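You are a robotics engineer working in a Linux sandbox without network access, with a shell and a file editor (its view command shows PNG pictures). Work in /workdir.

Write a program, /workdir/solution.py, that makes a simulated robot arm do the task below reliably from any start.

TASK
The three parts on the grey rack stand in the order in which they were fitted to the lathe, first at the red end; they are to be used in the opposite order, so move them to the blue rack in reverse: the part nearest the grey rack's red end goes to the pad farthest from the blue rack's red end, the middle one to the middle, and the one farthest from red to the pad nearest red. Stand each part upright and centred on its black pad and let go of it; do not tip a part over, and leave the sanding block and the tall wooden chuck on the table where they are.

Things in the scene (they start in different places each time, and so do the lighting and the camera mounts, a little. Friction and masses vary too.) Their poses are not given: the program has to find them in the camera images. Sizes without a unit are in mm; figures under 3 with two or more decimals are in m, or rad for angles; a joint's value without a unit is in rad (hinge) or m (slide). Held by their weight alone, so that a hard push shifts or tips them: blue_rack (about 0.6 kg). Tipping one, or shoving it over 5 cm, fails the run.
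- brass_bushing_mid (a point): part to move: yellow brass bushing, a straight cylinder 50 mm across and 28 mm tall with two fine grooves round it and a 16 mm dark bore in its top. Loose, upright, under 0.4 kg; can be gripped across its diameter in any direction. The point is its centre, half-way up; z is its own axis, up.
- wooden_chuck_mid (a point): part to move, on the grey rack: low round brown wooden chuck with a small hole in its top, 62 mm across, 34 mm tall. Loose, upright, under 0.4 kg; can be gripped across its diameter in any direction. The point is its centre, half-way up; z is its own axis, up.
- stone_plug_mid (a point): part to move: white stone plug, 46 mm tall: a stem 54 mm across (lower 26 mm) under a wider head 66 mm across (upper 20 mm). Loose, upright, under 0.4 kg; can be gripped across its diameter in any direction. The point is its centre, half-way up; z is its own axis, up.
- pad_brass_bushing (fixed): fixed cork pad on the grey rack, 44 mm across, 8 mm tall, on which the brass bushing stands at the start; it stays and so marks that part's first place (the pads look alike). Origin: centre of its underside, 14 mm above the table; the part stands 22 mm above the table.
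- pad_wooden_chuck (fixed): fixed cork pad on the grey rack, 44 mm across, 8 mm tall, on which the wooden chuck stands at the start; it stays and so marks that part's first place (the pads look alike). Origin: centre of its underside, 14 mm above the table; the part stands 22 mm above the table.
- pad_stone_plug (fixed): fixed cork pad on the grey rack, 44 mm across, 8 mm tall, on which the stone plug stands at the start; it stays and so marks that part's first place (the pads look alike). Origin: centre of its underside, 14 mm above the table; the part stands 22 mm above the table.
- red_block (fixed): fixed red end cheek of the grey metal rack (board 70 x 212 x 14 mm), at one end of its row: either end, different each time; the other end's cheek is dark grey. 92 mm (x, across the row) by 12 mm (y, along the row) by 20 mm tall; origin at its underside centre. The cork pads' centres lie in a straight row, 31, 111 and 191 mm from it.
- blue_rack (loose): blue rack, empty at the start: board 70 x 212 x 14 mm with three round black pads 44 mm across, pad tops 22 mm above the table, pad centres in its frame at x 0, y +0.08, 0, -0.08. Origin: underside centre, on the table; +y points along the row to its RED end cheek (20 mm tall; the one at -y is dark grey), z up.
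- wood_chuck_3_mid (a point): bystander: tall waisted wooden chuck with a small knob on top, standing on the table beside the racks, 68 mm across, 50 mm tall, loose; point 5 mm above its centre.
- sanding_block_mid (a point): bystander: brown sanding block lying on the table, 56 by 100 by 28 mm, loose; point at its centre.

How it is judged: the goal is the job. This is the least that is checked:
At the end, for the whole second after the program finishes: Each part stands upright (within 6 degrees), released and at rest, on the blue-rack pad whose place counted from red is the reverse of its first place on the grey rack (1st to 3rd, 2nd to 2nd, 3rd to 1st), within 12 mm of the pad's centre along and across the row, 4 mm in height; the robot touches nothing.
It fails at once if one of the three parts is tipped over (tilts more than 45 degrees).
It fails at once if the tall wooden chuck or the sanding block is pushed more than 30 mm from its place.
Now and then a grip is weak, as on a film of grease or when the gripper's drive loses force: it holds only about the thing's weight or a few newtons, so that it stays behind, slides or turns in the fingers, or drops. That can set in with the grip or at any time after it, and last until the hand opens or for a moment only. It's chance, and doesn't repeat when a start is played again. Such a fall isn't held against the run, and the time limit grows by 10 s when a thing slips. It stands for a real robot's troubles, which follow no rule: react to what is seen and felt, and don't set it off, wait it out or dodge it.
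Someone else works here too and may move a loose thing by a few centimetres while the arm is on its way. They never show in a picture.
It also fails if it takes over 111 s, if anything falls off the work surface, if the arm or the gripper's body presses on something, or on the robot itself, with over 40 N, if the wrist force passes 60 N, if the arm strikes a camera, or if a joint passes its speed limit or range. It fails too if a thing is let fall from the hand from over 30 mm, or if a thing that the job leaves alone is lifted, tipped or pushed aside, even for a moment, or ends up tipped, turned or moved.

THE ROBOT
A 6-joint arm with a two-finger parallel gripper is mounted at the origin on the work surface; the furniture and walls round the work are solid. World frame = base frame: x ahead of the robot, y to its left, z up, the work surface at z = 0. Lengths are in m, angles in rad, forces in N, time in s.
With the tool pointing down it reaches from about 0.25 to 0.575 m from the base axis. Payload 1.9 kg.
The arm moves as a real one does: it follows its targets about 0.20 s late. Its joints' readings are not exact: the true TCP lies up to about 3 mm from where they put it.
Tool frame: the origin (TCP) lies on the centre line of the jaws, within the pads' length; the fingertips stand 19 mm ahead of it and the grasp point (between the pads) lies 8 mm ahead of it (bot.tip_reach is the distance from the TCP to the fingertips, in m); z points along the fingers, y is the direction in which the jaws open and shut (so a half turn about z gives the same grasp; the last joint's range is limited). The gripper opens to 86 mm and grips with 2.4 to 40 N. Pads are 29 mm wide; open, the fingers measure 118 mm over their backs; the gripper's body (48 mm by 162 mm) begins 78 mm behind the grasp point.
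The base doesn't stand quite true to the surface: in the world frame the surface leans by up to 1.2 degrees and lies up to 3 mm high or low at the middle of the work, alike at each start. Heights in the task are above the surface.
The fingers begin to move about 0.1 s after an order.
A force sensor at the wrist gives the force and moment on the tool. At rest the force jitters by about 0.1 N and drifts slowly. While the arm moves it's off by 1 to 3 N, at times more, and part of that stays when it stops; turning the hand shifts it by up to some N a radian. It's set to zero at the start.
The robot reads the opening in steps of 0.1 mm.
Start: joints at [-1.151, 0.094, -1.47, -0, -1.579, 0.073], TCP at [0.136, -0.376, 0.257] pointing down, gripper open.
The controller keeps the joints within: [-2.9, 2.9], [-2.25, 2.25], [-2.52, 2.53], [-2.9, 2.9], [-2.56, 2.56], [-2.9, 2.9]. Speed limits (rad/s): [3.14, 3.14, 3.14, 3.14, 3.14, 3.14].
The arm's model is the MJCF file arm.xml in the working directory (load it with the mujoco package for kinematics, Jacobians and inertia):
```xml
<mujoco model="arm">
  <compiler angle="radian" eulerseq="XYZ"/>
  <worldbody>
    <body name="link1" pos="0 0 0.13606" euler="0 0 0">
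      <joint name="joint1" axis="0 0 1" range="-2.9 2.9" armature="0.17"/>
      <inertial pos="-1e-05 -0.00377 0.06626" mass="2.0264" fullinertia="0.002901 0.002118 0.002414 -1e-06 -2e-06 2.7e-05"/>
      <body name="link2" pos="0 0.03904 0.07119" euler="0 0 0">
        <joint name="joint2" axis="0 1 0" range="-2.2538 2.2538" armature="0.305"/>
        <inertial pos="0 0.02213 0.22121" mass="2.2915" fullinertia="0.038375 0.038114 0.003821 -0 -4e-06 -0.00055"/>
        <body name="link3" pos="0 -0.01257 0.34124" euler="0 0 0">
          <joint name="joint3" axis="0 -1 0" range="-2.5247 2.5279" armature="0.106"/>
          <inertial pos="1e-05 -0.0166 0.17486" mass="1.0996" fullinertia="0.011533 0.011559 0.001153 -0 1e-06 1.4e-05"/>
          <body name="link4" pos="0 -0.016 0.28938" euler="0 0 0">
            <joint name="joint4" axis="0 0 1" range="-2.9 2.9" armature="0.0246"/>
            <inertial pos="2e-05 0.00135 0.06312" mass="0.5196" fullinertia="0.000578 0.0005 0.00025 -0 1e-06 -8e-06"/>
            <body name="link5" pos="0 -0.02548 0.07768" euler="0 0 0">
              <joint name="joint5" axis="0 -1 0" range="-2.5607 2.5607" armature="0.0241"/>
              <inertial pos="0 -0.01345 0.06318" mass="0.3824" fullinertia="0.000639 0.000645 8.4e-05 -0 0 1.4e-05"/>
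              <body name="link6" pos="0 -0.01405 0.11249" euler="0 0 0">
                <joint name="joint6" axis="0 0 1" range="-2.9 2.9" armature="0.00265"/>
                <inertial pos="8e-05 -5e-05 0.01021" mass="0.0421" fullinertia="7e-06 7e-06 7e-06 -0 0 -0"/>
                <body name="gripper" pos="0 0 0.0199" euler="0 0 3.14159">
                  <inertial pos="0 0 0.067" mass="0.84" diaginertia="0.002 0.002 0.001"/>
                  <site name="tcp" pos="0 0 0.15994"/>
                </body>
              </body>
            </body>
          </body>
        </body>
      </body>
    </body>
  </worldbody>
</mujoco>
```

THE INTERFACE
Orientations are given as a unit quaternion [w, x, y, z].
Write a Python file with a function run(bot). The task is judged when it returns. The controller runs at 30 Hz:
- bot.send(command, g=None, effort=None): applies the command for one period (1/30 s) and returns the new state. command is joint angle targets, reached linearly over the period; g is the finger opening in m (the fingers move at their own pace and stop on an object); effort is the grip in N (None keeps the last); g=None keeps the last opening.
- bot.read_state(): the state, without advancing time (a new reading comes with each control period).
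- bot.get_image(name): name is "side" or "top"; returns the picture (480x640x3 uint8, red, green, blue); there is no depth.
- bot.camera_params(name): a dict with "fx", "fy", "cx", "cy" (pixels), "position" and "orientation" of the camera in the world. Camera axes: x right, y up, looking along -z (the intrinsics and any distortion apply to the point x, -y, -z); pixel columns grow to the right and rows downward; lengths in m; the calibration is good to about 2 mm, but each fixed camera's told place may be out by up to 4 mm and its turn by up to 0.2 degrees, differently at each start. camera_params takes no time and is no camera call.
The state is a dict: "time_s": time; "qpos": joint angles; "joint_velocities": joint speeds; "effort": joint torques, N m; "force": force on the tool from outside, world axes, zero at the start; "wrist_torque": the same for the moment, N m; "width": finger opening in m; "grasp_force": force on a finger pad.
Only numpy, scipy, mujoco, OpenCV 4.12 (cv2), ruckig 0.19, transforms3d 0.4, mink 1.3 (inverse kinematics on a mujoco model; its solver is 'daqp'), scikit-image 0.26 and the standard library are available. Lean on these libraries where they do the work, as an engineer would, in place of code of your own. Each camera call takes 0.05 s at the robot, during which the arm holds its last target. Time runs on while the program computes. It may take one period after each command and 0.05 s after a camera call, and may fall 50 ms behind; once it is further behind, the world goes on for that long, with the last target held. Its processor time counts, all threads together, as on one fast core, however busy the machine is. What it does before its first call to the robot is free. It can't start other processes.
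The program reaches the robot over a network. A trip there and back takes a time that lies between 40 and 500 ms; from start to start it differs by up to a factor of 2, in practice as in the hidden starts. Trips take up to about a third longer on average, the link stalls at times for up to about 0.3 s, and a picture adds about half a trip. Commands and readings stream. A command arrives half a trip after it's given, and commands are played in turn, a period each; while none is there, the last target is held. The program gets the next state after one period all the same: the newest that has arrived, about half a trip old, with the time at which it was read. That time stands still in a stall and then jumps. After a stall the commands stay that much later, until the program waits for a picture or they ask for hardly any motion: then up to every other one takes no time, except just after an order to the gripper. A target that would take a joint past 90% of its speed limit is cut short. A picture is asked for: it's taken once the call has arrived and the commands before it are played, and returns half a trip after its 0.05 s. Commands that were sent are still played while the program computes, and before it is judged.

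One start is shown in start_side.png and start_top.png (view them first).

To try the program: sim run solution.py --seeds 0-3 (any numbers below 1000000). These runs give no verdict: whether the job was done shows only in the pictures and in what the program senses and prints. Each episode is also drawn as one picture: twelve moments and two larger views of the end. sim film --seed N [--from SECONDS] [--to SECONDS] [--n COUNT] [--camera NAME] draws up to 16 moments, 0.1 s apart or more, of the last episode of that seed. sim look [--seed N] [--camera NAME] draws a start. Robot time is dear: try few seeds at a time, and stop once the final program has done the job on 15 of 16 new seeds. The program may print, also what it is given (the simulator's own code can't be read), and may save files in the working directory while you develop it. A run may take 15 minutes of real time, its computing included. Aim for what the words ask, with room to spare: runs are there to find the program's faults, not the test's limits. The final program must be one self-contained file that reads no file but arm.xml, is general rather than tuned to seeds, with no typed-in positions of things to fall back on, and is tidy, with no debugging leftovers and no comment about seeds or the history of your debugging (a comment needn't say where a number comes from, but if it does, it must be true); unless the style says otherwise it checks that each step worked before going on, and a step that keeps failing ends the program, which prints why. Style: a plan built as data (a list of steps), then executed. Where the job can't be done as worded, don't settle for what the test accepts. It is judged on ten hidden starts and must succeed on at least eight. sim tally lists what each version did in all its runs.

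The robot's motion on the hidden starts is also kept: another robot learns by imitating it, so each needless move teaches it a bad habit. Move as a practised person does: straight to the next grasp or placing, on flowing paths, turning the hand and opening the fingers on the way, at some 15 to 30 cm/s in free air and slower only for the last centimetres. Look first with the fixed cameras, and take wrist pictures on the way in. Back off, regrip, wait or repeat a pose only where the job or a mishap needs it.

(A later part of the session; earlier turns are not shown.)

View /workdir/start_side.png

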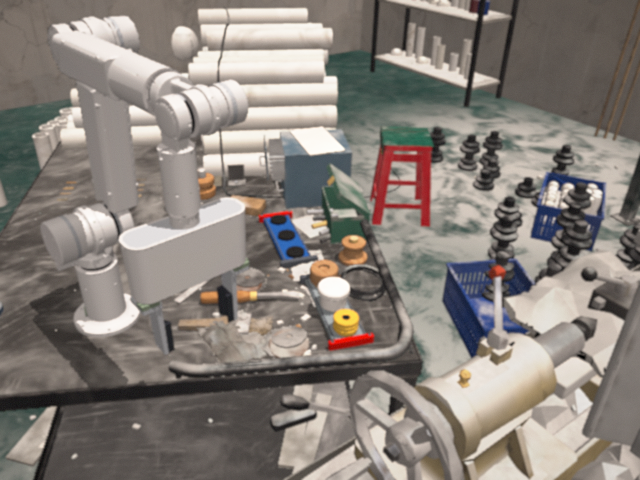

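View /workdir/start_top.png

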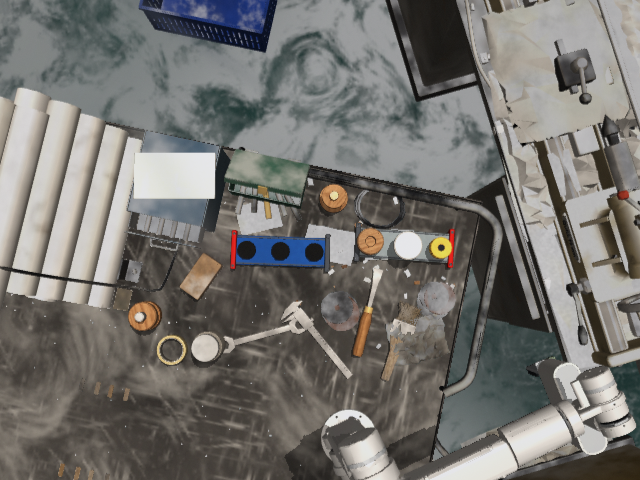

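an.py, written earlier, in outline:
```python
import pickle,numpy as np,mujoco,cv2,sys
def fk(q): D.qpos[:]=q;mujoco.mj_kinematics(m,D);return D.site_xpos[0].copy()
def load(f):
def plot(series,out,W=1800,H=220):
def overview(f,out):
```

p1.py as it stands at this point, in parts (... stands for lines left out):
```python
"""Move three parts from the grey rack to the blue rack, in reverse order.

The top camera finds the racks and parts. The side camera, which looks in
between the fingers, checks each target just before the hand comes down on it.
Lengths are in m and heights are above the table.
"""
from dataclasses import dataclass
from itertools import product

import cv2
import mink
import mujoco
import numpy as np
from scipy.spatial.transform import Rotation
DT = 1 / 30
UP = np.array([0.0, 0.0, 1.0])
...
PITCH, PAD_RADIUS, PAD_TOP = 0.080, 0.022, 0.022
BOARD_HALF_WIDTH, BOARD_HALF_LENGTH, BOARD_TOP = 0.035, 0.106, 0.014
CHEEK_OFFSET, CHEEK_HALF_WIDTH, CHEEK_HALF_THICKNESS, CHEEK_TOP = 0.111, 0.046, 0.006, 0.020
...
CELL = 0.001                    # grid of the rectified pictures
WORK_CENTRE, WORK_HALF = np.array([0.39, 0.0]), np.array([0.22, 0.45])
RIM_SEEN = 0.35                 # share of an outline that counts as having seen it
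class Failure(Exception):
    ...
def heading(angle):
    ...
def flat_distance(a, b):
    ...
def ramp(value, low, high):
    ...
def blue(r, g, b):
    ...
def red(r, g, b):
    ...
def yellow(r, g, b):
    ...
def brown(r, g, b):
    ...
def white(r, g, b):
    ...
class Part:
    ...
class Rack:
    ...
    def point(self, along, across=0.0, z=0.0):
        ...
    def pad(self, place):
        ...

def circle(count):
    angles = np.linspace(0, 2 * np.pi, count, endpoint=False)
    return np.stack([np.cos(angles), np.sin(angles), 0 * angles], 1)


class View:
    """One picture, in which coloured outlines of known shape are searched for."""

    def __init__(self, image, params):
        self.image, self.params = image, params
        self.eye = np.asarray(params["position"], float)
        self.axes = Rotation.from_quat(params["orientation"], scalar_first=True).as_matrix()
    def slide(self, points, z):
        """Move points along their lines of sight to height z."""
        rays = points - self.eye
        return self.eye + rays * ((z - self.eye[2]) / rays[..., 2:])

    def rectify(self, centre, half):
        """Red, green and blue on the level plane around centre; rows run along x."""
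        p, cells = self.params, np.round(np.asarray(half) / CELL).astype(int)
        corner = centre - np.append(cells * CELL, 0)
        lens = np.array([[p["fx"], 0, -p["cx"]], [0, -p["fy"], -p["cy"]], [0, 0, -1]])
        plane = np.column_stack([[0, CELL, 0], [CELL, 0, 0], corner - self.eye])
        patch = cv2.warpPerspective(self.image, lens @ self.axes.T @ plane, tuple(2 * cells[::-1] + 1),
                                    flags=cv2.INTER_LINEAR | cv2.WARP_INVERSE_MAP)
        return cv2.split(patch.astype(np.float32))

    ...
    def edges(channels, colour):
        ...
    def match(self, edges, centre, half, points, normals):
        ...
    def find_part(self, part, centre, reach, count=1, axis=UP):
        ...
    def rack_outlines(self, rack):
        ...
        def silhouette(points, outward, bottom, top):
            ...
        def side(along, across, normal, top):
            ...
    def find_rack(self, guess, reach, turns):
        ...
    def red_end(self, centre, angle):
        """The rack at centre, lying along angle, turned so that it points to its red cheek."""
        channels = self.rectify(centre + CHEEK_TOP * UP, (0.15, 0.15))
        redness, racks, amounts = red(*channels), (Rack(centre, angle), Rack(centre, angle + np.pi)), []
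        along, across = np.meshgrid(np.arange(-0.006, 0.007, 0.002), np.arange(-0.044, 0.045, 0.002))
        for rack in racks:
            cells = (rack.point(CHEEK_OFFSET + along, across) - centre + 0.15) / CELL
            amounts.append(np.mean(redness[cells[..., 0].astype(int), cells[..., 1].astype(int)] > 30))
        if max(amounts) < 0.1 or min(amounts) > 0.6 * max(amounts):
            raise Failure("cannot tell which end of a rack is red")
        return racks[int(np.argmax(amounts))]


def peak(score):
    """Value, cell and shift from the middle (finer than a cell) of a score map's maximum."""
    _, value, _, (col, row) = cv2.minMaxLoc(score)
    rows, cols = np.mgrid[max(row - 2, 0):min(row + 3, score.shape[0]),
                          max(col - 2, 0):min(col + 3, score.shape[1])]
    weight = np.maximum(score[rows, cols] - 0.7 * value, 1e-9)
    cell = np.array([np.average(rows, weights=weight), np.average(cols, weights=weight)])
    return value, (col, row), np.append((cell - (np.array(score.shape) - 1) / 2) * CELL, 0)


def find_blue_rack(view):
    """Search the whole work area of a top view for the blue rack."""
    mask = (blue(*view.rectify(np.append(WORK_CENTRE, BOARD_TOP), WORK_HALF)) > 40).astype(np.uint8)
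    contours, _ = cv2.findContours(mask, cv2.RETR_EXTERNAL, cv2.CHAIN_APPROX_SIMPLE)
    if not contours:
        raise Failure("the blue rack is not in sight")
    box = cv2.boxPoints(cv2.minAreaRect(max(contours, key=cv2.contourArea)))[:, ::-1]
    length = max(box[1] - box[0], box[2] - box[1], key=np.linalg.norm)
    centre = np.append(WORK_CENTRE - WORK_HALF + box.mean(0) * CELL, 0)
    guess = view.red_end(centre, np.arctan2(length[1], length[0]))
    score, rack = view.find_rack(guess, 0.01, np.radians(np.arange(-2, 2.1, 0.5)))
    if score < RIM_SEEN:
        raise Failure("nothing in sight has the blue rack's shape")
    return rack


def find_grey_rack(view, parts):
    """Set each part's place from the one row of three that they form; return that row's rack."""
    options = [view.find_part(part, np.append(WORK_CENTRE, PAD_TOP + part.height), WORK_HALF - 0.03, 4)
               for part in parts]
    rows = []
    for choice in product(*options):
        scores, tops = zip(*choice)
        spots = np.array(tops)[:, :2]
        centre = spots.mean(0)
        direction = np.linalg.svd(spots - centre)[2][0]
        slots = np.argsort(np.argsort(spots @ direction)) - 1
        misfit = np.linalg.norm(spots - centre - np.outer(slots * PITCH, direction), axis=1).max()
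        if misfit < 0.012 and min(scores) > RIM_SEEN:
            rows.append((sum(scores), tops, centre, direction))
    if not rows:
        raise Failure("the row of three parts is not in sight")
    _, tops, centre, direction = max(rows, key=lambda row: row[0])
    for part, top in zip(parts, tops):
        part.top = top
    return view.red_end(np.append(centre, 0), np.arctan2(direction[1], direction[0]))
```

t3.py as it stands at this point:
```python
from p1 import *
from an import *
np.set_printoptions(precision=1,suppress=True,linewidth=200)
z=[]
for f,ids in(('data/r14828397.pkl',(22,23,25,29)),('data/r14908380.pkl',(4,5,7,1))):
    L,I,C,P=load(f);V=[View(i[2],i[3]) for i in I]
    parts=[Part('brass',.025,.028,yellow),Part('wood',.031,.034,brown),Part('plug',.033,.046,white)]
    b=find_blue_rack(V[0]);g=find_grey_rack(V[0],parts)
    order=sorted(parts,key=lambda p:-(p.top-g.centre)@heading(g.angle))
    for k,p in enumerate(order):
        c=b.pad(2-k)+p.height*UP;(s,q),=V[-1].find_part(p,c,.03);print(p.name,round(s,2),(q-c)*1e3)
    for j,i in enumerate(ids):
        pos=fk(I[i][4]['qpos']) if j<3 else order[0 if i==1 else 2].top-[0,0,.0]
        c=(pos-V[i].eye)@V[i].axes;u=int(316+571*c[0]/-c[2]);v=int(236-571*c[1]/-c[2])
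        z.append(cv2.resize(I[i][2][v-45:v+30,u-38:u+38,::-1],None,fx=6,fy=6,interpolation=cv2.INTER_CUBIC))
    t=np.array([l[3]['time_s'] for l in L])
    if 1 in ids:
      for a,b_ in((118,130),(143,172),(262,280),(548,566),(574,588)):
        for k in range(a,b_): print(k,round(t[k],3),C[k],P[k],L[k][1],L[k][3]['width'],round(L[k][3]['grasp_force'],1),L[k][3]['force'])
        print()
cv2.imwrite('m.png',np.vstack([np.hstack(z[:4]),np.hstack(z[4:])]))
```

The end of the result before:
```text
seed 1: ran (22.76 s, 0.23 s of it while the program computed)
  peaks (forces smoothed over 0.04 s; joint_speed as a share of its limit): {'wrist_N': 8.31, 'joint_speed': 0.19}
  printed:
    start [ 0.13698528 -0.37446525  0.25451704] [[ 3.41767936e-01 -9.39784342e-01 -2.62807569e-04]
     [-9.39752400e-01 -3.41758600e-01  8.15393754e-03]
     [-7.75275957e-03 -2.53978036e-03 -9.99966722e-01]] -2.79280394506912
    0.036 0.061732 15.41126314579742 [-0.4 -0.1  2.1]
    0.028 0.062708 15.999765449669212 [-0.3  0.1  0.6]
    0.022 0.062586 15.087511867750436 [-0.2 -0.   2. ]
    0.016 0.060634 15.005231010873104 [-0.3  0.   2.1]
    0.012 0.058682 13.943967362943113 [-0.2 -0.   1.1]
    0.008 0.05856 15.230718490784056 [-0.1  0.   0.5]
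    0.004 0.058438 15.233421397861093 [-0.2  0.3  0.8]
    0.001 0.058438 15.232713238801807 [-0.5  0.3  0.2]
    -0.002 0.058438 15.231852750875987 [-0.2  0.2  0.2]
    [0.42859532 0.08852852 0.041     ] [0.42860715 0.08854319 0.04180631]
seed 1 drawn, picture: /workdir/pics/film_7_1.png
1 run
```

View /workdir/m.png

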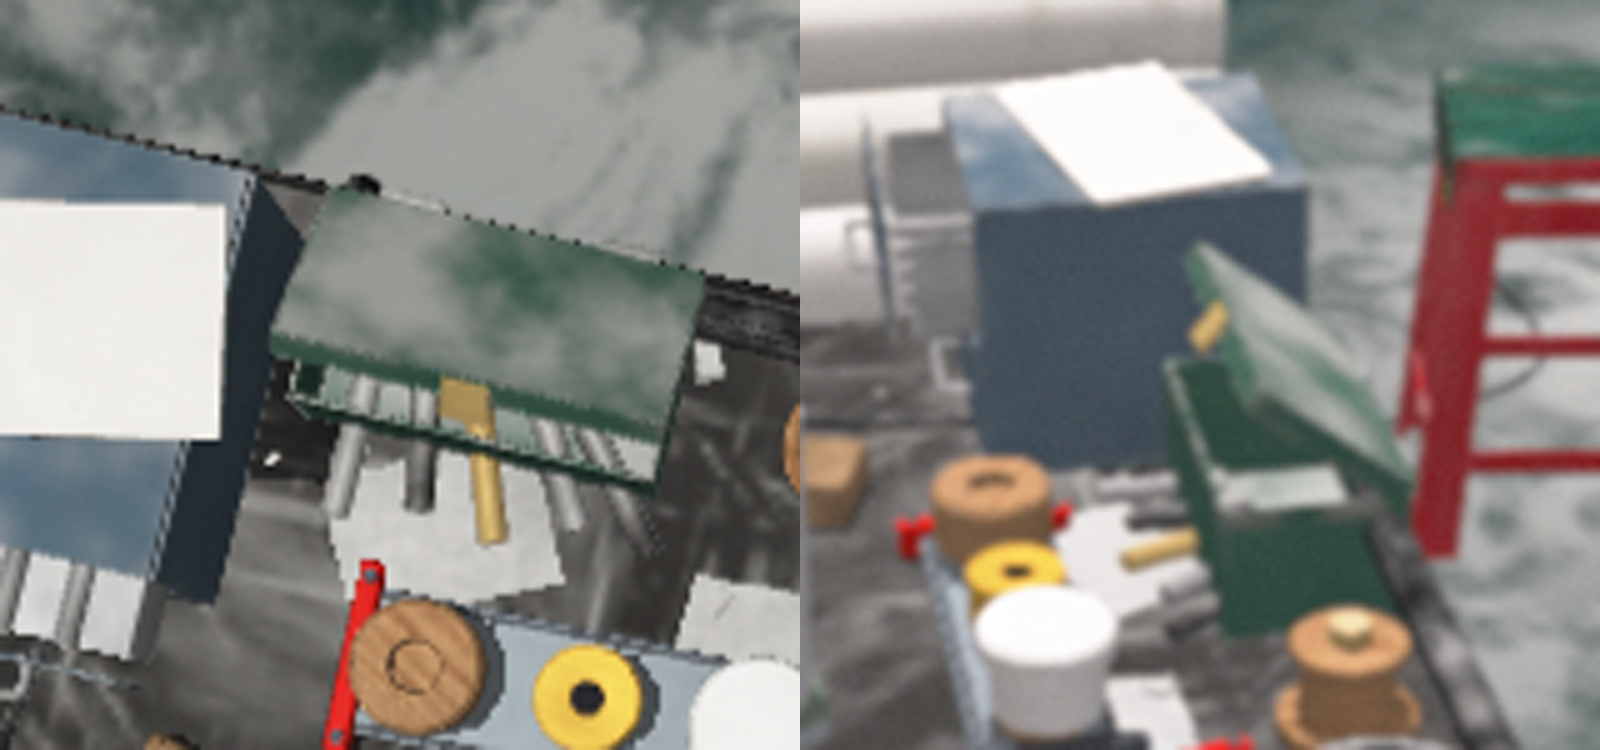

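```bash
cd /workdir; cat > solution.py <<'E'
"""Move three parts from the grey rack to the blue rack, in reverse order.

The top camera locates the racks and parts, and looks again whenever the hand
closes or opens and just before a part is set down. The side camera, which sees
in between the fingers, checks a part just before the hand comes down on it.
The job is a list of steps; a step that goes wrong puts its remedy in front.
Lengths are in m, and heights are above the table.
"""
from collections import Counter, deque
from dataclasses import dataclass
from itertools import permutations, product
from typing import Callable

import cv2
import mink
import mujoco
import numpy as np
from scipy.spatial.transform import Rotation

DT = 1 / 30
UP = np.array([0.0, 0.0, 1.0])
MAX_SETBACKS = 4                        # per step

# Racks. The plate is the bright blue face between the board's darker rails.
PITCH, PAD_RADIUS, PAD_TOP = 0.080, 0.022, 0.022
BOARD_HALF_WIDTH, BOARD_TOP = 0.035, 0.014
PLATE_HALF_WIDTH, PLATE_HALF_LENGTH = 0.029, 0.1045
CHEEK_OFFSET, CHEEK_HALF_WIDTH, CHEEK_HALF_THICKNESS, CHEEK_TOP = 0.111, 0.046, 0.006, 0.020

# Vision. A score is the share of an outline that lies on edges of its colour.
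CELL = 0.001                            # grid of the rectified pictures
WORK_CENTRE, WORK_HALF = np.array([0.39, 0.0]), np.array([0.22, 0.45])
LIKELY, CERTAIN = 0.33, 0.52            # scores
NUDGE = 0.055                           # search reach for a thing that someone moved
CENTRED = 0.007                         # a part further off its pad is placed again

# Hand.
MAX_OPENING, OPENING_SPARE = 0.086, 0.026
FINGER_HALF_WIDTH, FINGER_THICKNESS = 0.0145, 0.016
GRIP_DEPTH, MIN_GRIP_DEPTH = 0.023, 0.010   # fingertips below a part's top
GRIP_FORCE, TOUCH_FORCE = 18.0, 6.0     # N

# Motion.
FREE_SPEED, NEAR_SPEED, TOUCH_SPEED = 0.27, 0.05, 0.02
ACCELERATION = 0.9
HEADROOM, HOVER = 0.025, 0.013          # over things passed; over the target at the last look
CORNER_RISE, CORNER_RUN, STRAIGHT_LIFT = 0.035, 0.055, 0.016
LOOKOUT_RADIUS, LOOKOUT_HEIGHT = 0.28, 0.11


class Failure(Exception):
    """The job cannot go on."""


class Setback(Exception):
    """A step went wrong; remedy is the steps to do in its place."""

    def __init__(self, reason, remedy):
        super().__init__(reason)
        self.remedy = remedy


def heading(angle):
    return np.stack([np.cos(angle), np.sin(angle), np.zeros_like(angle)], -1)


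def circle(count):
    return heading(np.linspace(0, 2 * np.pi, count, endpoint=False))


def at_height(point, z):
    return np.array([point[0], point[1], z])


def flat_distance(a, b):
    return np.linalg.norm((a - b)[..., :2], axis=-1)


def ramp(value, low, high):
    return np.clip((value - low) / (high - low), 0, 1)


# ------------------------------------------------------------------ things

def blue(r, g, b):
    return ramp((b - r) / (b + 20), 0.3, 0.5) * np.maximum(b - r, 0)


def red(r, g, b):
    return ramp((r - g) / (r + 20), 0.45, 0.6) * np.maximum(r - g, 0)


def yellow(r, g, b):
    return ramp((g - b) / (r + 20), 0.3, 0.42) * np.maximum(g - b, 0)


def brown(r, g, b):
    warm = ramp((r - b) / (r + 20), 0.2, 0.35) * ramp((r - g) / (r + 20), 0.5, 0.4)
    return warm * ramp((g - b) / (r + 20), 0.44, 0.34) * np.maximum(r - b, 0)


def white(r, g, b):
    low, high = np.minimum(np.minimum(r, g), b), np.maximum(np.maximum(r, g), b)
    return ramp((high - low) / (high + 20), 0.25, 0.15) * np.maximum(low - 70, 0)


@dataclass(eq=False)
class Part:
    name: str
    radius: float                       # at its widest
    height: float
    colour: Callable
    top: np.ndarray = None              # centre of its top face; None while held or lost
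    slot: int = None                    # its pad on the blue rack, counted from red
    release: tuple = None               # hand's (point, yaw) when set down, until seen there

    @property
    def opening(self):
        return min(2 * self.radius + OPENING_SPARE, MAX_OPENING)


@dataclass
class Rack:
    centre: np.ndarray                  # on the table
    angle: float                        # of the direction to its red end

    def point(self, along, across=0.0, z=0.0):
        return (self.centre + np.multiply.outer(along, heading(self.angle))
                + np.multiply.outer(across, heading(self.angle + np.pi / 2)) + np.multiply.outer(z, UP))

    def local(self, points):
        """Distances along the row (towards red) and across it."""
        return [(points - self.centre) @ heading(self.angle + turn) for turn in (0, np.pi / 2)]

    def pad(self, slot):
        return self.point((1 - slot) * PITCH, z=PAD_TOP)

    def pad_distance(self, points):
        return np.min([flat_distance(points, self.pad(slot)) for slot in range(3)], axis=0)

    def relief(self, points):
        """Height of the rack under each point."""
        along, across = np.abs(self.local(points))
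        cheek = (abs(along - CHEEK_OFFSET) < CHEEK_HALF_THICKNESS) & (across < CHEEK_HALF_WIDTH)
        board = (along < CHEEK_OFFSET) & (across < BOARD_HALF_WIDTH)
        return np.select([self.pad_distance(points) < PAD_RADIUS, cheek, board], [PAD_TOP, CHEEK_TOP, BOARD_TOP])

    def outlines(self):
        """(points, outward normals) of the blue plate with its pads, and of the red cheek."""
        def box(middle, half_length, half_width, z):
            points, normals = [], []
            for sign in (-1, 1):
                points += [self.point(middle + np.arange(-half_length, half_length, 0.004), sign * half_width, z),
                           self.point(middle + sign * half_length, np.arange(-half_width, half_width, 0.002), z)]
                normals += [np.tile(sign * heading(self.angle + turn), (len(side), 1))
                            for side, turn in zip(points[-2:], (np.pi / 2, 0))]
            return points, normals

        points, normals = box(0, PLATE_HALF_LENGTH, PLATE_HALF_WIDTH, BOARD_TOP)
        points += [self.pad(slot) - 0.004 * UP + PAD_RADIUS * circle(50) for slot in range(3)]
        normals += [-circle(50)] * 3
        cheek = box(CHEEK_OFFSET, CHEEK_HALF_THICKNESS, CHEEK_HALF_WIDTH, CHEEK_TOP)
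        return (np.vstack(points), np.vstack(normals)), tuple(map(np.vstack, cheek))


# ------------------------------------------------------------------ vision

def colour_edges(channels, colour):
    """Outward normals, of up to unit length, along the borders of a colour."""
    smooth = cv2.GaussianBlur(colour(*channels), (0, 0), 1.2)
    dx, dy = cv2.Sobel(smooth, -1, 0, 1, scale=-1 / 8), cv2.Sobel(smooth, -1, 1, 0, scale=-1 / 8)
    size = cv2.magnitude(dx, dy)
    crest = (size / (cv2.dilate(size, np.ones((5, 5))) + 1e-3)) ** 2
    return np.dstack([dx, dy]) * (crest / (size + 1.5))[..., None]


def peak(score):
    """Value, cell and shift from the middle (finer than a cell) of a score map's maximum."""
    _, value, _, (col, row) = cv2.minMaxLoc(score)
    rows, cols = np.mgrid[max(row - 2, 0):min(row + 3, score.shape[0]),
                          max(col - 2, 0):min(col + 3, score.shape[1])]
    weight = np.maximum(score[rows, cols] - 0.7 * value, 1e-9)
    cell = np.array([np.average(rows, weights=weight), np.average(cols, weights=weight)])
    return value, (col, row), np.append((cell - (np.array(score.shape) - 1) / 2) * CELL, 0)


def cell_count(length):
    return np.round(np.asarray(length) / CELL).astype(int)


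class View:
    """One picture, in which coloured outlines of known shape are searched for."""

    def __init__(self, image, params):
        self.image, self.params = image, params
        self.eye = np.asarray(params["position"], float)
        self.axes = Rotation.from_quat(params["orientation"], scalar_first=True).as_matrix()

    def slide(self, points, z):
        """Move points along their lines of sight to height z."""
        rays = points - self.eye
        return self.eye + rays * ((z - self.eye[2]) / rays[..., 2:])

    def rectify(self, centre, half):
        """Red, green and blue on the level plane around centre; rows run along x."""
        p, cells = self.params, cell_count(half)
        corner = centre - np.append(cells * CELL, 0)
        lens = np.array([[p["fx"], 0, -p["cx"]], [0, -p["fy"], -p["cy"]], [0, 0, -1]])
        plane = np.column_stack([[0, CELL, 0], [CELL, 0, 0], corner - self.eye])
        patch = cv2.warpPerspective(self.image, lens @ self.axes.T @ plane, tuple(2 * cells[::-1] + 1),
                                    flags=cv2.INTER_LINEAR | cv2.WARP_INVERSE_MAP)
        return cv2.split(patch.astype(np.float32))

    def coloured(self, colour, centre, half):
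        """The points on the level plane around centre that plainly have a colour."""
        cells = np.argwhere(colour(*self.rectify(centre, half)) > 40) - cell_count(half)
        return centre + np.pad(cells * CELL, ((0, 0), (0, 1)))

    def match(self, edges, centre, half, points, normals):
        """An outline's score for every shift that keeps it within the patch of edges."""
        cells = cell_count(half)
        index = np.clip(cell_count((self.slide(points, centre[2]) - centre)[:, :2]) + cells, 0, 2 * cells)
        template = np.zeros((*(2 * cells + 1), 2), np.float32)
        np.add.at(template, tuple(index.T), normals[:, :2] / len(points))
        return cv2.matchTemplate(edges, template, cv2.TM_CCORR)

    def find_parts(self, part, centre, reach, count):
        """The best (score, top centre) matches of a part's top face, at the height of centre."""
        half = np.full(2, part.radius + 0.004)
        channels = self.rectify(centre, half + reach)
        rim = centre + (part.radius - 0.001) * circle(120)
        score = self.match(colour_edges(channels, part.colour), centre, half, rim, circle(120))
        side, trim = cell_count(1.3 * part.radius), cell_count(half[0])
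        filled = cv2.blur(ramp(part.colour(*channels), 10, 30), (side, side))
        score *= ramp(filled[trim:-trim, trim:-trim], 0.2, 0.55)
        found = []
        for _ in range(count):
            value, cell, shift = peak(score)
            found.append((value, centre + shift))
            cv2.circle(score, cell, int(cell_count(part.radius)), 0, -1)
        return found

    def find_part(self, part, centre, reach):
        return self.find_parts(part, centre, reach, 1)[0]

    def find_rack(self, guess, reach, degrees):
        """The best (score, rack) within reach of a guess, turned by one of the given angles."""
        centre = guess.point(0, z=BOARD_TOP)
        racks = [Rack(guess.centre, guess.angle + turn) for turn in np.radians(degrees)]
        corners = np.vstack([rack.point(0.125, np.array([-0.05, 0.05])) for rack in racks])
        half = np.round(np.abs(corners - centre)[:, :2].max(0), 3)
        channels = self.rectify(centre, half + reach)
        blues, reds = colour_edges(channels, blue), colour_edges(channels, red)
        found = []
        for rack in racks:
            plate, cheek = rack.outlines()
            value, _, shift = peak(0.85 * self.match(blues, centre, half, *plate)
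                                   + 0.15 * self.match(reds, centre, half, *cheek))
            found.append((value, Rack(rack.centre + shift, rack.angle)))
        return max(found, key=lambda item: item[0])

    def refine_rack(self, guess):
        return self.find_rack(guess, 0.008, np.arange(-2, 2.1, 0.5))

    def agrees_with(self, rack):
        """Whether all the blue in sight lies where the blue rack is thought to be."""
        points = self.coloured(blue, rack.point(0, z=BOARD_TOP), (0.13, 0.15))
        along, across = np.abs(rack.local(points))
        stray = ((along > PLATE_HALF_LENGTH + 0.004) | (across > BOARD_HALF_WIDTH + 0.004)
                 | (rack.pad_distance(points) < PAD_RADIUS - 0.004))
        return len(points) > 150 and np.count_nonzero(stray & (across < 0.09)) < 50

    def orient_rack(self, centre, direction):
        """The rack at centre, lying along direction, with its red end told from the other."""
        rack = Rack(at_height(centre, 0), np.arctan2(direction[1], direction[0]))
        along, across = rack.local(self.coloured(red, rack.point(0, z=CHEEK_TOP), (0.14, 0.14)))
        ends = along[(abs(abs(along) - CHEEK_OFFSET) < 0.012) & (abs(across) < CHEEK_HALF_WIDTH)]
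        if len(ends) < 80 or abs(np.mean(np.sign(ends))) < 0.3:
            raise Failure("cannot tell which end of a rack is red")
        return rack if np.median(ends) > 0 else Rack(rack.centre, rack.angle + np.pi)


def find_blue_rack(view):
    """Search the whole work area for the blue rack."""
    mask = blue(*view.rectify(at_height(WORK_CENTRE, BOARD_TOP), WORK_HALF)) > 40
    contours, _ = cv2.findContours(mask.astype(np.uint8), cv2.RETR_EXTERNAL, cv2.CHAIN_APPROX_SIMPLE)
    if not contours:
        raise Failure("the blue rack is not in sight")
    box = cv2.boxPoints(cv2.minAreaRect(max(contours, key=cv2.contourArea)))[:, ::-1]
    direction = max(box[1] - box[0], box[2] - box[1], key=np.linalg.norm)
    score, rack = view.refine_rack(view.orient_rack(WORK_CENTRE - WORK_HALF + box.mean(0) * CELL, direction))
    if score < LIKELY:
        raise Failure("nothing in sight has the blue rack's shape")
    return rack


def search_work_area(view, part, z):
    """Everything in the work area that looks like a part's top face at height z."""
    found = view.find_parts(part, at_height(WORK_CENTRE, z), WORK_HALF - 0.03, 4)
    return [(score, top) for score, top in found if score > LIKELY]


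def find_row(options):
    """From each part's matches, the three tops that form a rack's row, and the row's direction."""
    rows = []
    for choice in product(*options):
        scores, tops = zip(*choice)
        spots = np.array(tops)[:, :2] - np.mean(tops, axis=0)[:2]
        direction = np.linalg.svd(spots)[2][0]
        slots = np.argsort(np.argsort(spots @ direction)) - 1
        if np.linalg.norm(spots - np.outer(slots * PITCH, direction), axis=1).max() < 0.02:
            rows.append((sum(scores), tops, direction))
    if not rows:
        raise Failure("the row of three parts is not in sight")
    return max(rows, key=lambda row: row[0])[1:]


class Scene:
    """Where things are, in the top camera's coordinates."""

    def __init__(self, top, side):
        chuck = Part("wooden chuck", 0.031, 0.034, brown)
        self.parts = [Part("brass bushing", 0.025, 0.028, yellow), chuck, Part("stone plug", 0.033, 0.046, white)]
        self.blue = find_blue_rack(top)
        options = {part: search_work_area(top, part, PAD_TOP + part.height) for part in self.parts}
        tops, direction = find_row(options.values())
        self.grey = top.orient_rack(np.mean(tops, axis=0), direction)
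        for part, point in zip(self.parts, tops):
            part.top = point
        for rank, part in enumerate(sorted(self.parts, key=lambda p: -self.grey.local(p.top)[0])):
            part.slot = 2 - rank

        # Other round things of a part's colour, such as the tall chuck, are obstacles and decoys.
        self.others = [Part("bystander", part.radius, point[2], part.colour, point)
                       for part in self.parts for _, point in options[part]
                       if min(flat_distance(point, row_top) for row_top in tops) > 0.06]

        # The cameras' mounting errors are independent, so the hand aims half-way between them
        # in the direction that both can measure: across the side camera's line of sight.
        seen = [(side.find_part(part, part.top, 0.025), part.top) for part in self.parts]
        gaps = [found - point for (score, found), point in seen if score > LIKELY]
        self.side_gap = np.median(gaps, axis=0) if gaps else np.zeros(3)
        across = np.cross(self.grey.centre - side.eye, UP)
        self.aim = 0.5 * across * (self.side_gap @ across) / (across @ across)

    def standing(self, but=None):
        return [thing for thing in self.parts + self.others if thing.top is not None and thing is not but]

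    def relief(self, points, but=None, margin=0.006):
        """Height of whatever is known to be under each point."""
        heights = [self.grey.relief(points), self.blue.relief(points)]
        heights += [thing.top[2] * (flat_distance(points, thing.top) < thing.radius + margin)
                    for thing in self.standing(but)]
        return np.max(heights, axis=0)

    def settle(self, part, view, top):
        """Note a part where it was seen, at the height of what it must be resting on."""
        spokes = np.vstack([share * min(part.radius, 0.025) * circle(16) for share in (0, 0.5, 1)])
        for _ in range(2):
            base = np.max(self.relief(top + spokes, part, -0.008) + self.relief(top - spokes, part, -0.008)) / 2
            top = view.slide(top, base + part.height)
        part.top = top

    def follow_rack(self, view):
        """Keep up with the blue rack; False if it has moved and too little of it is in sight."""
        if view.agrees_with(self.blue):
            return True
        score, rack = view.refine_rack(view.find_rack(self.blue, NUDGE, np.arange(-21, 22, 3))[1])
        if score < 0.25 or not view.agrees_with(rack):
            return False
        print(f"the blue rack has moved by {1000 * flat_distance(rack.centre, self.blue.centre):.0f} mm")
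        for part in self.parts:
            if part.top is not None and self.blue.pad_distance(part.top) < PAD_RADIUS:
                part.top, part.release = rack.point(*self.blue.local(part.top), part.top[2]), None
        self.blue = rack
        return True

    def update(self, view):
        """Take in a top view; returns the things seen in it. Hidden ones keep their places."""
        self.follow_rack(view)
        seen = []
        for thing in self.standing():
            needed = CERTAIN if thing in self.parts else LIKELY
            score, top = view.find_part(thing, thing.top, 0.012)
            if score < needed:
                score, top = view.find_part(thing, thing.top, NUDGE)
            if score < needed or any(flat_distance(top, other.top) < 0.04 for other in self.standing(thing)):
                continue
            seen.append(thing)
            if thing in self.parts:
                self.settle(thing, view, top)
                self.learn_aim(thing)
            else:
                thing.top = top
        return seen

    def learn_aim(self, part):
        """The jaws centre a part, so where it was left shows the aiming error along them."""
        if part.release is not None:
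            point, yaw = part.release
            error = (point - self.aim - part.top) @ heading(yaw)
            if abs(error) < 0.012:
                self.aim = self.aim + error * heading(yaw)
            part.release = None

    def recover(self, part, view):
        """Search the work area for a lost part; True if found."""
        for _, top in search_work_area(view, part, BOARD_TOP + part.height):
            taken = [other for other in self.standing(part) if other.colour is part.colour]
            if all(flat_distance(top, other.top) > 0.04 for other in taken):
                self.settle(part, view, top)
                return True
        return False

    def has_moved(self, part, side):
        """Whether a side view plainly shows a part somewhere else than it is thought to be."""
        expected = part.top + self.side_gap
        here, _ = side.find_part(part, expected, 0.008)
        if here > LIKELY:
            return False
        best, top = side.find_part(part, expected, NUDGE)
        return best > max(LIKELY, 2 * here) and flat_distance(top, expected) > 0.014

    def finger_room(self, part, centre, yaw, tip_height):
        """The free jaw direction nearest to yaw at centre, and how low the fingertips may go."""
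        out, side = np.meshgrid(np.linspace(part.radius, part.opening / 2 + FINGER_THICKNESS, 7),
                                np.linspace(-FINGER_HALF_WIDTH - 0.002, FINGER_HALF_WIDTH + 0.002, 7))
        options = []
        for turn in np.radians(np.arange(-90, 90, 10)):
            finger = Rack(np.zeros(3), yaw + turn).point(out.ravel(), side.ravel())
            height = max(tip_height, self.relief(centre + np.vstack([finger, -finger]), part).max() + 0.004)
            options.append((height + 0.002 * abs(turn), yaw + turn, height))
        return min(options)[1:]

    def skyline(self, start, end, radius):
        """The greatest height passed by a disc on the straight way from start to end."""
        way = np.linspace(start, end, 60)
        return max([PAD_TOP] + [thing.top[2] for thing in self.standing()
                                if flat_distance(way, thing.top).min() < radius + thing.radius + 0.004])


# ------------------------------------------------------------------ motion

def arch(start, end, height):
    """A path up from start, across at the given height and down to end, with round corners."""
    def bend(before, corner, after):
        t = np.linspace(0, 1, 40)[:, None]
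        return (1 - t) ** 2 * before + 2 * t * (1 - t) * corner + t ** 2 * after

    first, second = at_height(start, max(height, start[2])), at_height(end, max(height, end[2]))
    run = (second - first) * min(0.5, CORNER_RUN / max(np.linalg.norm(second - first), 1e-6))
    rise = np.clip(first[2] - start[2] - STRAIGHT_LIFT, 0, CORNER_RISE)
    fall = min(second[2] - end[2], CORNER_RISE)
    return np.vstack([start, bend(first - rise * UP, first, first + run),
                      bend(second - run, second, second - fall * UP), end])


def timed(path, speed, first_speed, last_speed):
    """Points one period apart along a path, and the share of it done at each.

    speed is the limit, as a function of the distance still to go.
    """
    lengths = np.append(0, np.cumsum(np.linalg.norm(np.diff(path, axis=0), axis=1) + 1e-9))

    def point(s):
        return np.column_stack([np.interp(s, lengths, column) for column in path.T])

    s = np.linspace(0, lengths[-1], int(lengths[-1] / 0.002) + 4)
    curvature = np.linalg.norm(np.gradient(np.gradient(point(s), s, axis=0), s, axis=0), axis=1)
    squared = np.minimum(speed(s[-1] - s) ** 2, ACCELERATION / (curvature + 1e-6))
    squared[0], squared[-1] = min(squared[0], first_speed ** 2), min(squared[-1], last_speed ** 2)
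    gain = 2 * ACCELERATION * s
    squared = np.minimum.accumulate(squared - gain) + gain
    squared = np.minimum.accumulate((squared + gain)[::-1])[::-1] - gain
    v = np.sqrt(np.maximum(squared, 1e-8))
    times = np.append(0, np.cumsum(2 * np.diff(s) / (v[1:] + v[:-1])))
    done = np.interp(np.linspace(0, times[-1], int(times[-1] / DT) + 2)[1:], times, s)
    return point(done), done / s[-1]


class Hand:
    """The robot, commanded by the point between its fingertips and the direction of its jaws."""

    def __init__(self, bot):
        model = mujoco.MjModel.from_xml_path("arm.xml")
        self.target, self.actual = mink.Configuration(model), mink.Configuration(model)
        self.task = mink.FrameTask("tcp", "site", position_cost=1.0, orientation_cost=1.0)
        self.limits = [mink.ConfigurationLimit(model)]
        self.bot, self.state = bot, bot.read_state()
        self.target.update(self.state["qpos"])
        self.point, self.yaw = self.measure()
        self.velocity = np.zeros(3)
        self.opening = MAX_OPENING
        self.held_width = None
        self.lift_forces = deque([0.0], maxlen=30)

    def measure(self):
        self.actual.update(self.state["qpos"])
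        pose = self.actual.get_transform_frame_to_world("tcp", "site").as_matrix()
        return pose[:3, 3] - self.bot.tip_reach * UP, np.arctan2(pose[1, 1], pose[0, 1])

    def look(self, camera):
        view = View(self.bot.get_image(camera), self.bot.camera_params(camera))
        self.state = self.bot.read_state()
        return view

    def command(self, point, yaw):
        """Send one period's target, with the fingers pointing down."""
        axes = np.column_stack([np.cross(UP, heading(yaw)), heading(yaw), -UP])
        self.task.set_target(mink.SE3.from_rotation_and_translation(
            mink.SO3.from_matrix(axes), point + self.bot.tip_reach * UP))
        for _ in range(2):
            step = mink.solve_ik(self.target, [self.task], 1.0, "daqp", damping=1e-5, limits=self.limits)
            self.target.integrate_inplace(step, 1.0)
        if np.linalg.norm(self.task.compute_error(self.target)) > 0.005:
            raise Failure(f"{np.round(point, 3)} is out of reach")
        self.point, self.yaw, self.velocity = point, yaw, (point - self.point) / DT
        self.state = self.bot.send(self.target.q, g=self.opening, effort=GRIP_FORCE)
        self.lift_forces.append(self.state["force"][2])

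    def hold(self, seconds, until=lambda: False):
        """Stay put until something is so, for at most the given time; returns whether it is."""
        for _ in range(round(seconds / DT)):
            if until():
                break
            self.command(self.point, self.yaw)
        return until()

    def dropped(self):
        return self.held_width is not None and self.state["width"] < self.held_width - 0.008

    def nearest_yaw(self, yaw):
        """The least turn that lines the jaws up with yaw and keeps the last joint in range."""
        turn = (yaw - self.yaw + np.pi / 2) % np.pi - np.pi / 2
        if abs(self.target.q[5] - turn) > 2.0:
            turn -= np.pi * np.sign(turn)
        return self.yaw + turn

    def fly(self, end, height, yaw, opening=None, last_speed=NEAR_SPEED):
        """Go over to end, turning and opening on the way; False if the part in hand is lost."""
        first_yaw, turn = self.yaw, self.nearest_yaw(yaw) - self.yaw
        start, length = self.point, max(flat_distance(end, self.point), 1e-6)
        path = arch(start, end, height)
        speed = np.clip(length / max(abs(turn), 1e-6), 0.03, FREE_SPEED)
        for point, done in zip(*timed(path, lambda to_go: np.full_like(to_go, speed), 0, last_speed)):
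            share = ramp(flat_distance(point, start) / length, 0.02, 0.95) if length > 0.02 else done
            if opening is not None and share > 0.3:
                self.opening = opening
            self.command(point, first_yaw + turn * share ** 2 * (3 - 2 * share))
            if self.dropped():
                self.brake()
                return False
        return True

    def brake(self):
        """Come to rest without going any lower."""
        velocity = at_height(self.velocity, max(self.velocity[2], 0))
        for share in np.linspace(1, 0, 7)[1:]:
            self.command(self.point + share * velocity * DT, self.yaw)

    def lower(self, end, creep):
        """Go down to end, the last stretch creeping; returns the height of a touch, or None."""
        def speed(to_go):
            return np.select([to_go < creep, to_go < creep + 0.035], [TOUCH_SPEED, NEAR_SPEED], FREE_SPEED)

        limit = np.median(self.lift_forces) + TOUCH_FORCE
        for point in timed(np.array([self.point, end]), speed, NEAR_SPEED, 0)[0]:
            read_at = self.state["time_s"]
            self.command(point, self.yaw)
            self.hold(0.5, until=lambda: self.state["time_s"] > read_at)     # no blind pushing in a stall
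            if self.state["force"][2] > limit:
                height = self.measure()[0][2]
                self.command(at_height(self.point, height), self.yaw)
                return height
            if self.dropped():
                break
        return None

    def open(self, opening):
        self.opening, self.held_width = opening, None


# ------------------------------------------------------------------ steps

@dataclass(frozen=True)
class Step:
    action: Callable
    part: Part = None

    def __str__(self):
        return self.action.__name__ + (f" {self.part.name}" if self.part else "")


def transfer(part):
    return [Step(pick, part), Step(place, part)]


def lost(part, reason):
    part.top = part.release = None
    return Setback(reason, [Step(search, part), *transfer(part)])


def fly_to(hand, scene, end, yaw, hanging=0.0, radius=MAX_OPENING / 2 + FINGER_THICKNESS, **options):
    """Fly over what is in the way; hanging is how far a held part reaches below the fingertips."""
    skyline = scene.skyline(hand.point - scene.aim, end - scene.aim, radius)
    height = max(skyline + hanging + HEADROOM, PAD_TOP + hanging + HOVER + 0.02, end[2] + 0.02)
    return hand.fly(end, height, yaw, **options)


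def stand_aside(hand, scene, point, swing=0.0, **options):
    """Draw the hand back towards the base, so that the top camera sees point."""
    bearing = np.arctan2(point[1], point[0]) + swing
    end = LOOKOUT_RADIUS * heading(bearing) + LOOKOUT_HEIGHT * UP
    height = max(scene.skyline(hand.point, end, 0.06) + HEADROOM + options.pop("hanging", 0), LOOKOUT_HEIGHT)
    arrived = hand.fly(end, height, hand.yaw, last_speed=0, **options)
    hand.hold(0.1)
    return arrived


def pick(hand, scene, part):
    """Come down round a part and grip it."""
    rack = min(scene.grey, scene.blue, key=lambda r: r.pad_distance(part.top))
    yaw, tip_height = scene.finger_room(part, part.top, rack.angle + np.pi / 2, part.top[2] - GRIP_DEPTH)
    if part.top[2] - tip_height < MIN_GRIP_DEPTH:
        raise Failure(f"there is no room for the fingers round the {part.name}")
    grasp = at_height(part.top + scene.aim, tip_height)
    again = [Step(search, part), Step(pick, part)]

    fly_to(hand, scene, at_height(grasp, part.top[2] + HOVER), yaw, opening=part.opening)
    if scene.has_moved(part, hand.look("side")):
        raise Setback("it has been moved", again)
    touch = hand.lower(grasp, creep=0)
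    if touch is not None and part.top[2] - touch < MIN_GRIP_DEPTH:
        raise Setback("a finger came down on something", again)

    top, part.top = part.top, None
    for _ in range(2):
        hand.opening = 2 * part.radius - 0.025
        hand.hold(0.1)
        scene.update(hand.look("top"))
        firm = hand.hold(0.8, until=lambda: hand.state["grasp_force"] > 0.6 * GRIP_FORCE)
        in_jaws = abs(hand.state["width"] - (2 * part.radius - 0.002)) < 0.007
        if firm and in_jaws:
            hand.held_width = hand.state["width"]
            hand.hanging = hand.point[2] - (top[2] - part.height)
            return
        hand.open(part.opening)
        hand.hold(1.0, until=lambda: hand.state["width"] > part.opening - 0.004)
        if not in_jaws:
            break
        print(f"the grip on the {part.name} is weak; gripping again")
    part.top = top
    raise Setback("no firm grip", again)


def place(hand, scene, part):
    """Carry the part in hand to its pad, set it down by touch and let go."""
    def check_grip():
        if hand.dropped():
            hand.open(part.opening)
            raise lost(part, "it slipped from the fingers")

    rack, pad = scene.blue, scene.blue.pad(part.slot)
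    if scene.skyline(pad, pad, part.radius - 0.004) > PAD_TOP:
        raise Failure(f"something stands on the pad for the {part.name}")
    rest = pad + scene.aim + hand.hanging * UP
    yaw, _ = scene.finger_room(part, pad, rack.angle + np.pi / 2, rest[2])
    fly_to(hand, scene, rest + HOVER * UP, yaw, hand.hanging, part.radius + 0.004)
    check_grip()

    if not scene.follow_rack(hand.look("top")):
        stand_aside(hand, scene, rack.centre, hanging=hand.hanging)
        check_grip()
        if not scene.follow_rack(hand.look("top")):
            raise Failure("lost sight of the blue rack")
        raise Setback("the blue rack was out of sight", [Step(place, part)])
    if scene.blue is not rack:
        raise Setback("the pad has been moved", [Step(place, part)])

    touch = hand.lower(rest - 0.009 * UP, creep=0.014)
    check_grip()
    print("   touch", part.name, touch and round(1000 * (touch - rest[2]), 1), "width", hand.held_width, hand.state["width"], "aim", scene.aim.round(4), "t", hand.state["time_s"])

    width = hand.state["width"]
    hand.open(part.opening)
    hand.hold(0.1)
    scene.update(hand.look("top"))
    part.top, part.release = pad + part.height * UP, (hand.point, hand.yaw)
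    if not hand.hold(2.0, until=lambda: hand.state["width"] > width + 0.004):
        raise Failure("the fingers do not open")


def search(hand, scene, part):
    """Clear the top camera's view and find a part again."""
    near = hand.point
    for swing in (0.0, -0.7, 0.7):
        stand_aside(hand, scene, near, swing, opening=part.opening)
        part.top = None
        view = hand.look("top")
        scene.update(view)
        if scene.recover(part, view):
            print("   found", part.top)
            return
    raise Failure(f"the {part.name} is nowhere to be seen upright")


def inspect(hand, scene, _):
    """Withdraw, and check that every part stands centred on its pad."""
    stand_aside(hand, scene, hand.point)
    view = hand.look("top")
    seen = scene.update(view)
    score, rack = view.refine_rack(scene.blue)
    if score > 0.2:
        scene.blue = rack
    for part in scene.parts:
        if part not in seen:
            raise Setback(f"the {part.name} is not on its pad", [Step(search, part), Step(inspect)])
        error = flat_distance(part.top, scene.blue.pad(part.slot))
        if error > CENTRED:
            raise Setback(f"the {part.name} is {1000 * error:.0f} mm off its pad", [*transfer(part), Step(inspect)])
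        print(f"the {part.name} stands on pad {part.slot + 1} from red, {1000 * error:.1f} mm off centre")


def make_plan(hand, scene):
    """The steps of the job, in the order with the least travel and lifting over other parts."""
    def effort(order):
        tops, point, total = {part: part.top for part in order}, hand.point, 0.0
        for part in order:
            start, end = tops.pop(part), scene.blue.pad(part.slot) + part.height * UP
            way = np.linspace(start, end, 40)
            passed = [top[2] - PAD_TOP for top in tops.values() if flat_distance(way, top).min() < 0.06]
            total += flat_distance(point, start) + 10 * max(passed, default=0)
            tops[part] = point = end
        return total

    order = min(permutations(scene.parts), key=effort)
    return [step for part in order for step in transfer(part)] + [Step(inspect)]


def execute(plan, hand, scene):
    setbacks = Counter()
    while plan:
        step = plan.pop(0)
        try:
            step.action(hand, scene, step.part)
        except Setback as setback:
            setbacks[step] += 1
            if setbacks[step] > MAX_SETBACKS:
                raise Failure(f"'{step}' keeps failing: {setback}") from None
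            print(f"{hand.state['time_s']:.1f} s, {step}: {setback}")
            plan[:0] = setback.remedy


def run(bot):
    cv2.setNumThreads(1)
    hand = Hand(bot)
    try:
        scene = Scene(hand.look("top"), hand.look("side"))
        execute(make_plan(hand, scene), hand, scene)
        print("done")
    except Failure as failure:
        print(f"stopped: {failure}")
E
cat > t4.py <<'E'
from solution import *
from an import load,fk
import time,copy,io,contextlib
cv2.setNumThreads(1)
np.set_printoptions(precision=1,suppress=True,linewidth=200)
rng=np.random.default_rng(0)
for f in('data/r14828397.pkl','data/r14908380.pkl'):
    L,I,C,P=load(f);V=[View(i[2],i[3]) for i in I]
    t=time.time();S=Scene(V[0],V[1]);print(time.time()-t,S.aim*1e3,S.side_gap*1e3,[(o.colour.__name__,o.top*1e3) for o in S.others],V[0].refine_rack(S.blue)[0])
    order=sorted(S.parts,key=lambda p:-p.slot);true=S.blue
    for k,p in enumerate(order):
        sv=V[2+9*k];t=time.time();m=S.has_moved(p,sv);t=time.time()-t
        top=p.top;det=[]
        for a in circle(8): p.top=top+.025*a;det.append(int(S.has_moved(p,sv)))
        p.top=top
        print(p.name,'side',m,round(t,3),[round(sv.find_part(p,top+S.side_gap,r)[0],2) for r in(.008,NUDGE)],det)
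        for j in (6,8,10):
            v=V[j+9*k];S.blue=true;t=time.time();ok=v.agrees_with(true);t=time.time()-t;res=[]
            for a in circle(6):
                S.blue=Rack(true.centre+rng.uniform(.015,.04)*a,true.angle+rng.uniform(-.15,.15));S2=copy.deepcopy(S)
                t2=time.time()
                with contextlib.redirect_stdout(io.StringIO()): r=S2.follow_rack(v)
                t2=time.time()-t2
                res.append(round(float(flat_distance(S2.blue.pad(p.slot),true.pad(p.slot)))*1e3,1) if r else None)
            print('   ',j,ok,round(t,3),round(v.refine_rack(true)[0],2),res,round(t2,2))
            S.blue=true
        p.top=true.pad(p.slot)+p.height*UP
    t=time.time();print([x.name for x in S.update(V[-1])],time.time()-t,V[-1].refine_rack(true)[0])
E
python t4.py
```

```text
0.21712827682495117 [-1.8  0.6 -0. ] [-5.9 -5.1  0. ] [('brown', array([561. ,  15.8,  56. ])), ('white', array([222. , 324.5,  68. ])), ('white', array([ 329.4, -197.1,   68. ]))] 0.7833720445632935
wooden chuck side False 0.002 [0.43, 0.43] [1, 1, 1, 1, 1, 1, 1, 1]
    6 True 0.002 0.78 [0.1, 0.5, 0.1, 0.1, 0.1, 0.1] 0.24
    8 True 0.002 0.58 [0.9, 0.1, 0.5, 0.4, 0.8, 0.9] 0.24
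    10 True 0.002 0.52 [1.4, 1.9, 1.5, 1.5, 2.0, 1.8] 0.24
brass bushing side False 0.001 [0.36, 0.36] [1, 1, 1, 1, 1, 1, 1, 1]
    6 True 0.002 0.54 [0.8, 0.7, 0.7, 0.6, 0.8, 0.7] 0.24
    8 True 0.002 0.33 [1.0, 0.4, 0.6, 0.4, 0.4, 0.5] 0.26
    10 True 0.002 0.31 [1.3, 1.3, 0.8, 1.0, 1.2, 1.3] 0.24
stone plug side False 0.005 [0.29, 0.29] [0, 0, 0, 0, 0, 0, 0, 0]
    6 True 0.001 0.4 [1.0, 1.0, 1.2, 0.8, 0.9, 1.0] 0.24
    8 True 0.002 0.11 [None, None, None, None, None, None] 0.25
    10 True 0.002 0.12 [None, None, None, None, None, None] 0.25
['brass bushing', 'wooden chuck', 'stone plug', 'bystander', 'bystander', 'bystander'] 0.016978979110717773 0.20778532326221466
0.1923537254333496 [ 4.4 -1.9  0. ] [  4.2 -14.8   0. ] [('brown', array([552.6,  12.4,  56. ])), ('white', array([219.2, 322.6,  68. ]))] 0.7894693613052368
stone plug side False 0.002 [0.61, 0.61] [1, 1, 1, 1, 1, 1, 1, 1]
    6 True 0.002 0.79 [0.1, 0.2, 0.2, 0.3, 0.1, 0.1] 0.26
    8 True 0.001 0.36 [1.0, 0.4, 0.4, 0.6, 1.0, 0.4] 0.23
    10 True 0.001 0.39 [0.4, 0.4, 0.6, 0.7, 1.0, 0.5] 0.25
wooden chuck side False 0.002 [0.5, 0.5] [1, 1, 1, 1, 1, 0, 1, 1]
    6 True 0.001 0.58 [0.2, 0.2, 0.3, 0.2, 0.3, 0.2] 0.22
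    8 True 0.001 0.1 [None, None, None, None, None, None] 0.24
    10 True 0.001 0.16 [None, None, None, None, None, None] 0.23
brass bushing side False 0.002 [0.42, 0.42] [1, 1, 1, 1, 1, 0, 0, 1]
    6 True 0.001 0.42 [0.5, 0.4, 0.4, 0.3, 0.4, 0.4] 0.23
    8 True 0.002 0.17 [None, None, None, None, None, None] 0.25
    10 True 0.002 0.13 [None, None, None, None, None, None] 0.26
['brass bushing', 'wooden chuck', 'stone plug', 'bystander', 'bystander'] 0.013612508773803711 0.26368317008018494
```

```bash
cd /workdir; python - <<'E'
s=open('solution.py').read()
def rep(a,b):
    global s
    assert s.count(a)==1,a
    s=s.replace(a,b)
rep('''        # Other round things of a part's colour, such as the tall chuck, are obstacles and decoys.
        self.others = [Part("bystander", part.radius, point[2], part.colour, point)
                       for part in self.parts for _, point in options[part]
                       if min(flat_distance(point, row_top) for row_top in tops) > 0.06]
''','''        # Look-alikes must not be taken for a dropped part later. A round wooden one is the tall chuck.
        self.decoys = {part: [point for _, point in options[part] if flat_distance(np.array(tops), point).min() > 0.06]
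                       for part in self.parts}
        self.others = [Part("tall chuck", chuck.radius, point[2], brown, point) for point in self.decoys.pop(chuck)]
''')
rep('''        for _, top in search_work_area(view, part, BOARD_TOP + part.height):
            taken = [other for other in self.standing(part) if other.colour is part.colour]
            if all(flat_distance(top, other.top) > 0.04 for other in taken):
''','''        taken = self.decoys.get(part, []) + [other.top for other in self.others]
        for score, top in search_work_area(view, part, BOARD_TOP + part.height):
            if score > 0.6 or all(flat_distance(top, point) > 0.03 for point in taken):
''')
rep("        self.held_width = None\n        self.lift","        self.held_width = None          # of the part in hand\n        self.hanging = 0.0              # how far that part reaches below the fingertips\n        self.lift")
rep("self.opening, self.held_width = opening, None","self.opening, self.held_width, self.hanging = opening, None, 0.0")
rep('''def fly_to(hand, scene, end, yaw, hanging=0.0, radius=MAX_OPENING / 2 + FINGER_THICKNESS, **options):
    """Fly over what is in the way; hanging is how far a held part reaches below the fingertips."""
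    skyline = scene.skyline(hand.point - scene.aim, end - scene.aim, radius)
    height = max(skyline + hanging + HEADROOM, PAD_TOP + hanging + HOVER + 0.02, end[2] + 0.02)
    return hand.fly(end, height, yaw, **options)


def stand_aside(hand, scene, point, swing=0.0, **options):
    """Draw the hand back towards the base, so that the top camera sees point."""
    bearing = np.arctan2(point[1], point[0]) + swing
    end = LOOKOUT_RADIUS * heading(bearing) + LOOKOUT_HEIGHT * UP
    height = max(scene.skyline(hand.point, end, 0.06) + HEADROOM + options.pop("hanging", 0), LOOKOUT_HEIGHT)
    arrived = hand.fly(end, height, hand.yaw, last_speed=0, **options)
    hand.hold(0.1)
    return arrived
''','''def safe_height(hand, scene, end):
    """The fingertip height at which the hand and its load clear all on the way to end."""
    radius = hand.held_width / 2 + 0.005 if hand.held_width else MAX_OPENING / 2
    return scene.skyline(hand.point - scene.aim, end - scene.aim, radius) + hand.hanging + HEADROOM


def fly_to(hand, scene, end, yaw, opening=None):
    """Fly to end, arriving from above."""
    hand.fly(end, max(safe_height(hand, scene, end), end[2] + 0.02), yaw, opening)


def stand_aside(hand, scene, point, swing=0.0):
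    """Draw the hand back towards the base, so that the top camera sees point."""
    end = LOOKOUT_RADIUS * heading(np.arctan2(point[1], point[0]) + swing) + LOOKOUT_HEIGHT * UP
    hand.fly(end, max(safe_height(hand, scene, end), LOOKOUT_HEIGHT), hand.yaw, last_speed=0)
''')
rep("yaw, hand.hanging, part.radius + 0.004)","yaw)")
rep("rack.centre, hanging=hand.hanging)","rack.centre)")
rep("near, swing, opening=part.opening)","near, swing)")
rep('''; False if the part in hand is lost."""''','''; stop short if the part in hand is lost."""''')
rep('''                return False
        return True

    def brake''','''                return

    def brake''')
open('solution.py','w').write(s)
E
cat solution.py logw.py > test.py; sim run test.py --seeds 2-5
```

```text
seed 2: ran (13.61 s, 0.46 s of it while the program computed)
  peaks (forces smoothed over 0.04 s; joint_speed as a share of its limit): {'wrist_N': 17.82, 'joint_speed': 0.39}; upsets: ['blue_rack was moved 19 mm at 2.4 s']
  printed:
    the blue rack has moved by 19 mm
       touch brass bushing 1.8 width 0.049654 0.049654 aim [-0.002   0.0006 -0.    ] t 7.05
    stopped: [0.451 0.038 0.078] is out of reach
    log data/r19170790.pkl
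seed 3: ran (15.13 s, 0.49 s of it while the program computed)
  peaks (forces smoothed over 0.04 s; joint_speed as a share of its limit): {'wrist_N': 17.22, 'joint_speed': 0.36}; upsets: ['blue_rack was moved 25 mm at 5.3 s']
  printed:
    4.4 s, place wooden chuck: it slipped from the fingers
    the blue rack has moved by 25 mm
       found [ 0.42849966 -0.21123249  0.056     ]
       touch wooden chuck 1.3 width 0.059657999999999996 0.05917 aim [ 0.0005 -0.0002  0.    ] t 11.9083
    stopped: [0.433 0.134 0.093] is out of reach
    log data/r19253792.pkl
seed 4: ran (12.98 s, 0.21 s of it while the program computed)
  peaks (forces smoothed over 0.04 s; joint_speed as a share of its limit): {'wrist_N': 17.05, 'joint_speed': 0.38}
  printed:
       touch wooden chuck 1.9 width 0.060634 0.060511999999999996 aim [ 0.0015 -0.0005  0.    ] t 6.6083
    stopped: [0.445 0.043 0.078] is out of reach
    log data/r19173332.pkl
seed 5: ran (10.27 s, 0.23 s of it while the program computed)
  peaks (forces smoothed over 0.04 s; joint_speed as a share of its limit): {'wrist_N': 19.83, 'joint_speed': 0.36}
  printed:
       touch stone plug -0.5 width 0.060024 0.05978 aim [ 0.0001 -0.      0.    ] t 7.1417
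    stopped: [0.451 0.141 0.093] is out of reach
    log data/r19143803.pkl
seed 2 drawn, picture: /workdir/pics/film_11_2.png
seed 3 drawn, picture: /workdir/pics/film_11_3.png
seed 4 drawn, picture: /workdir/pics/film_11_4.png
seed 5 drawn, picture: /workdir/pics/film_11_5.png
4 run
```

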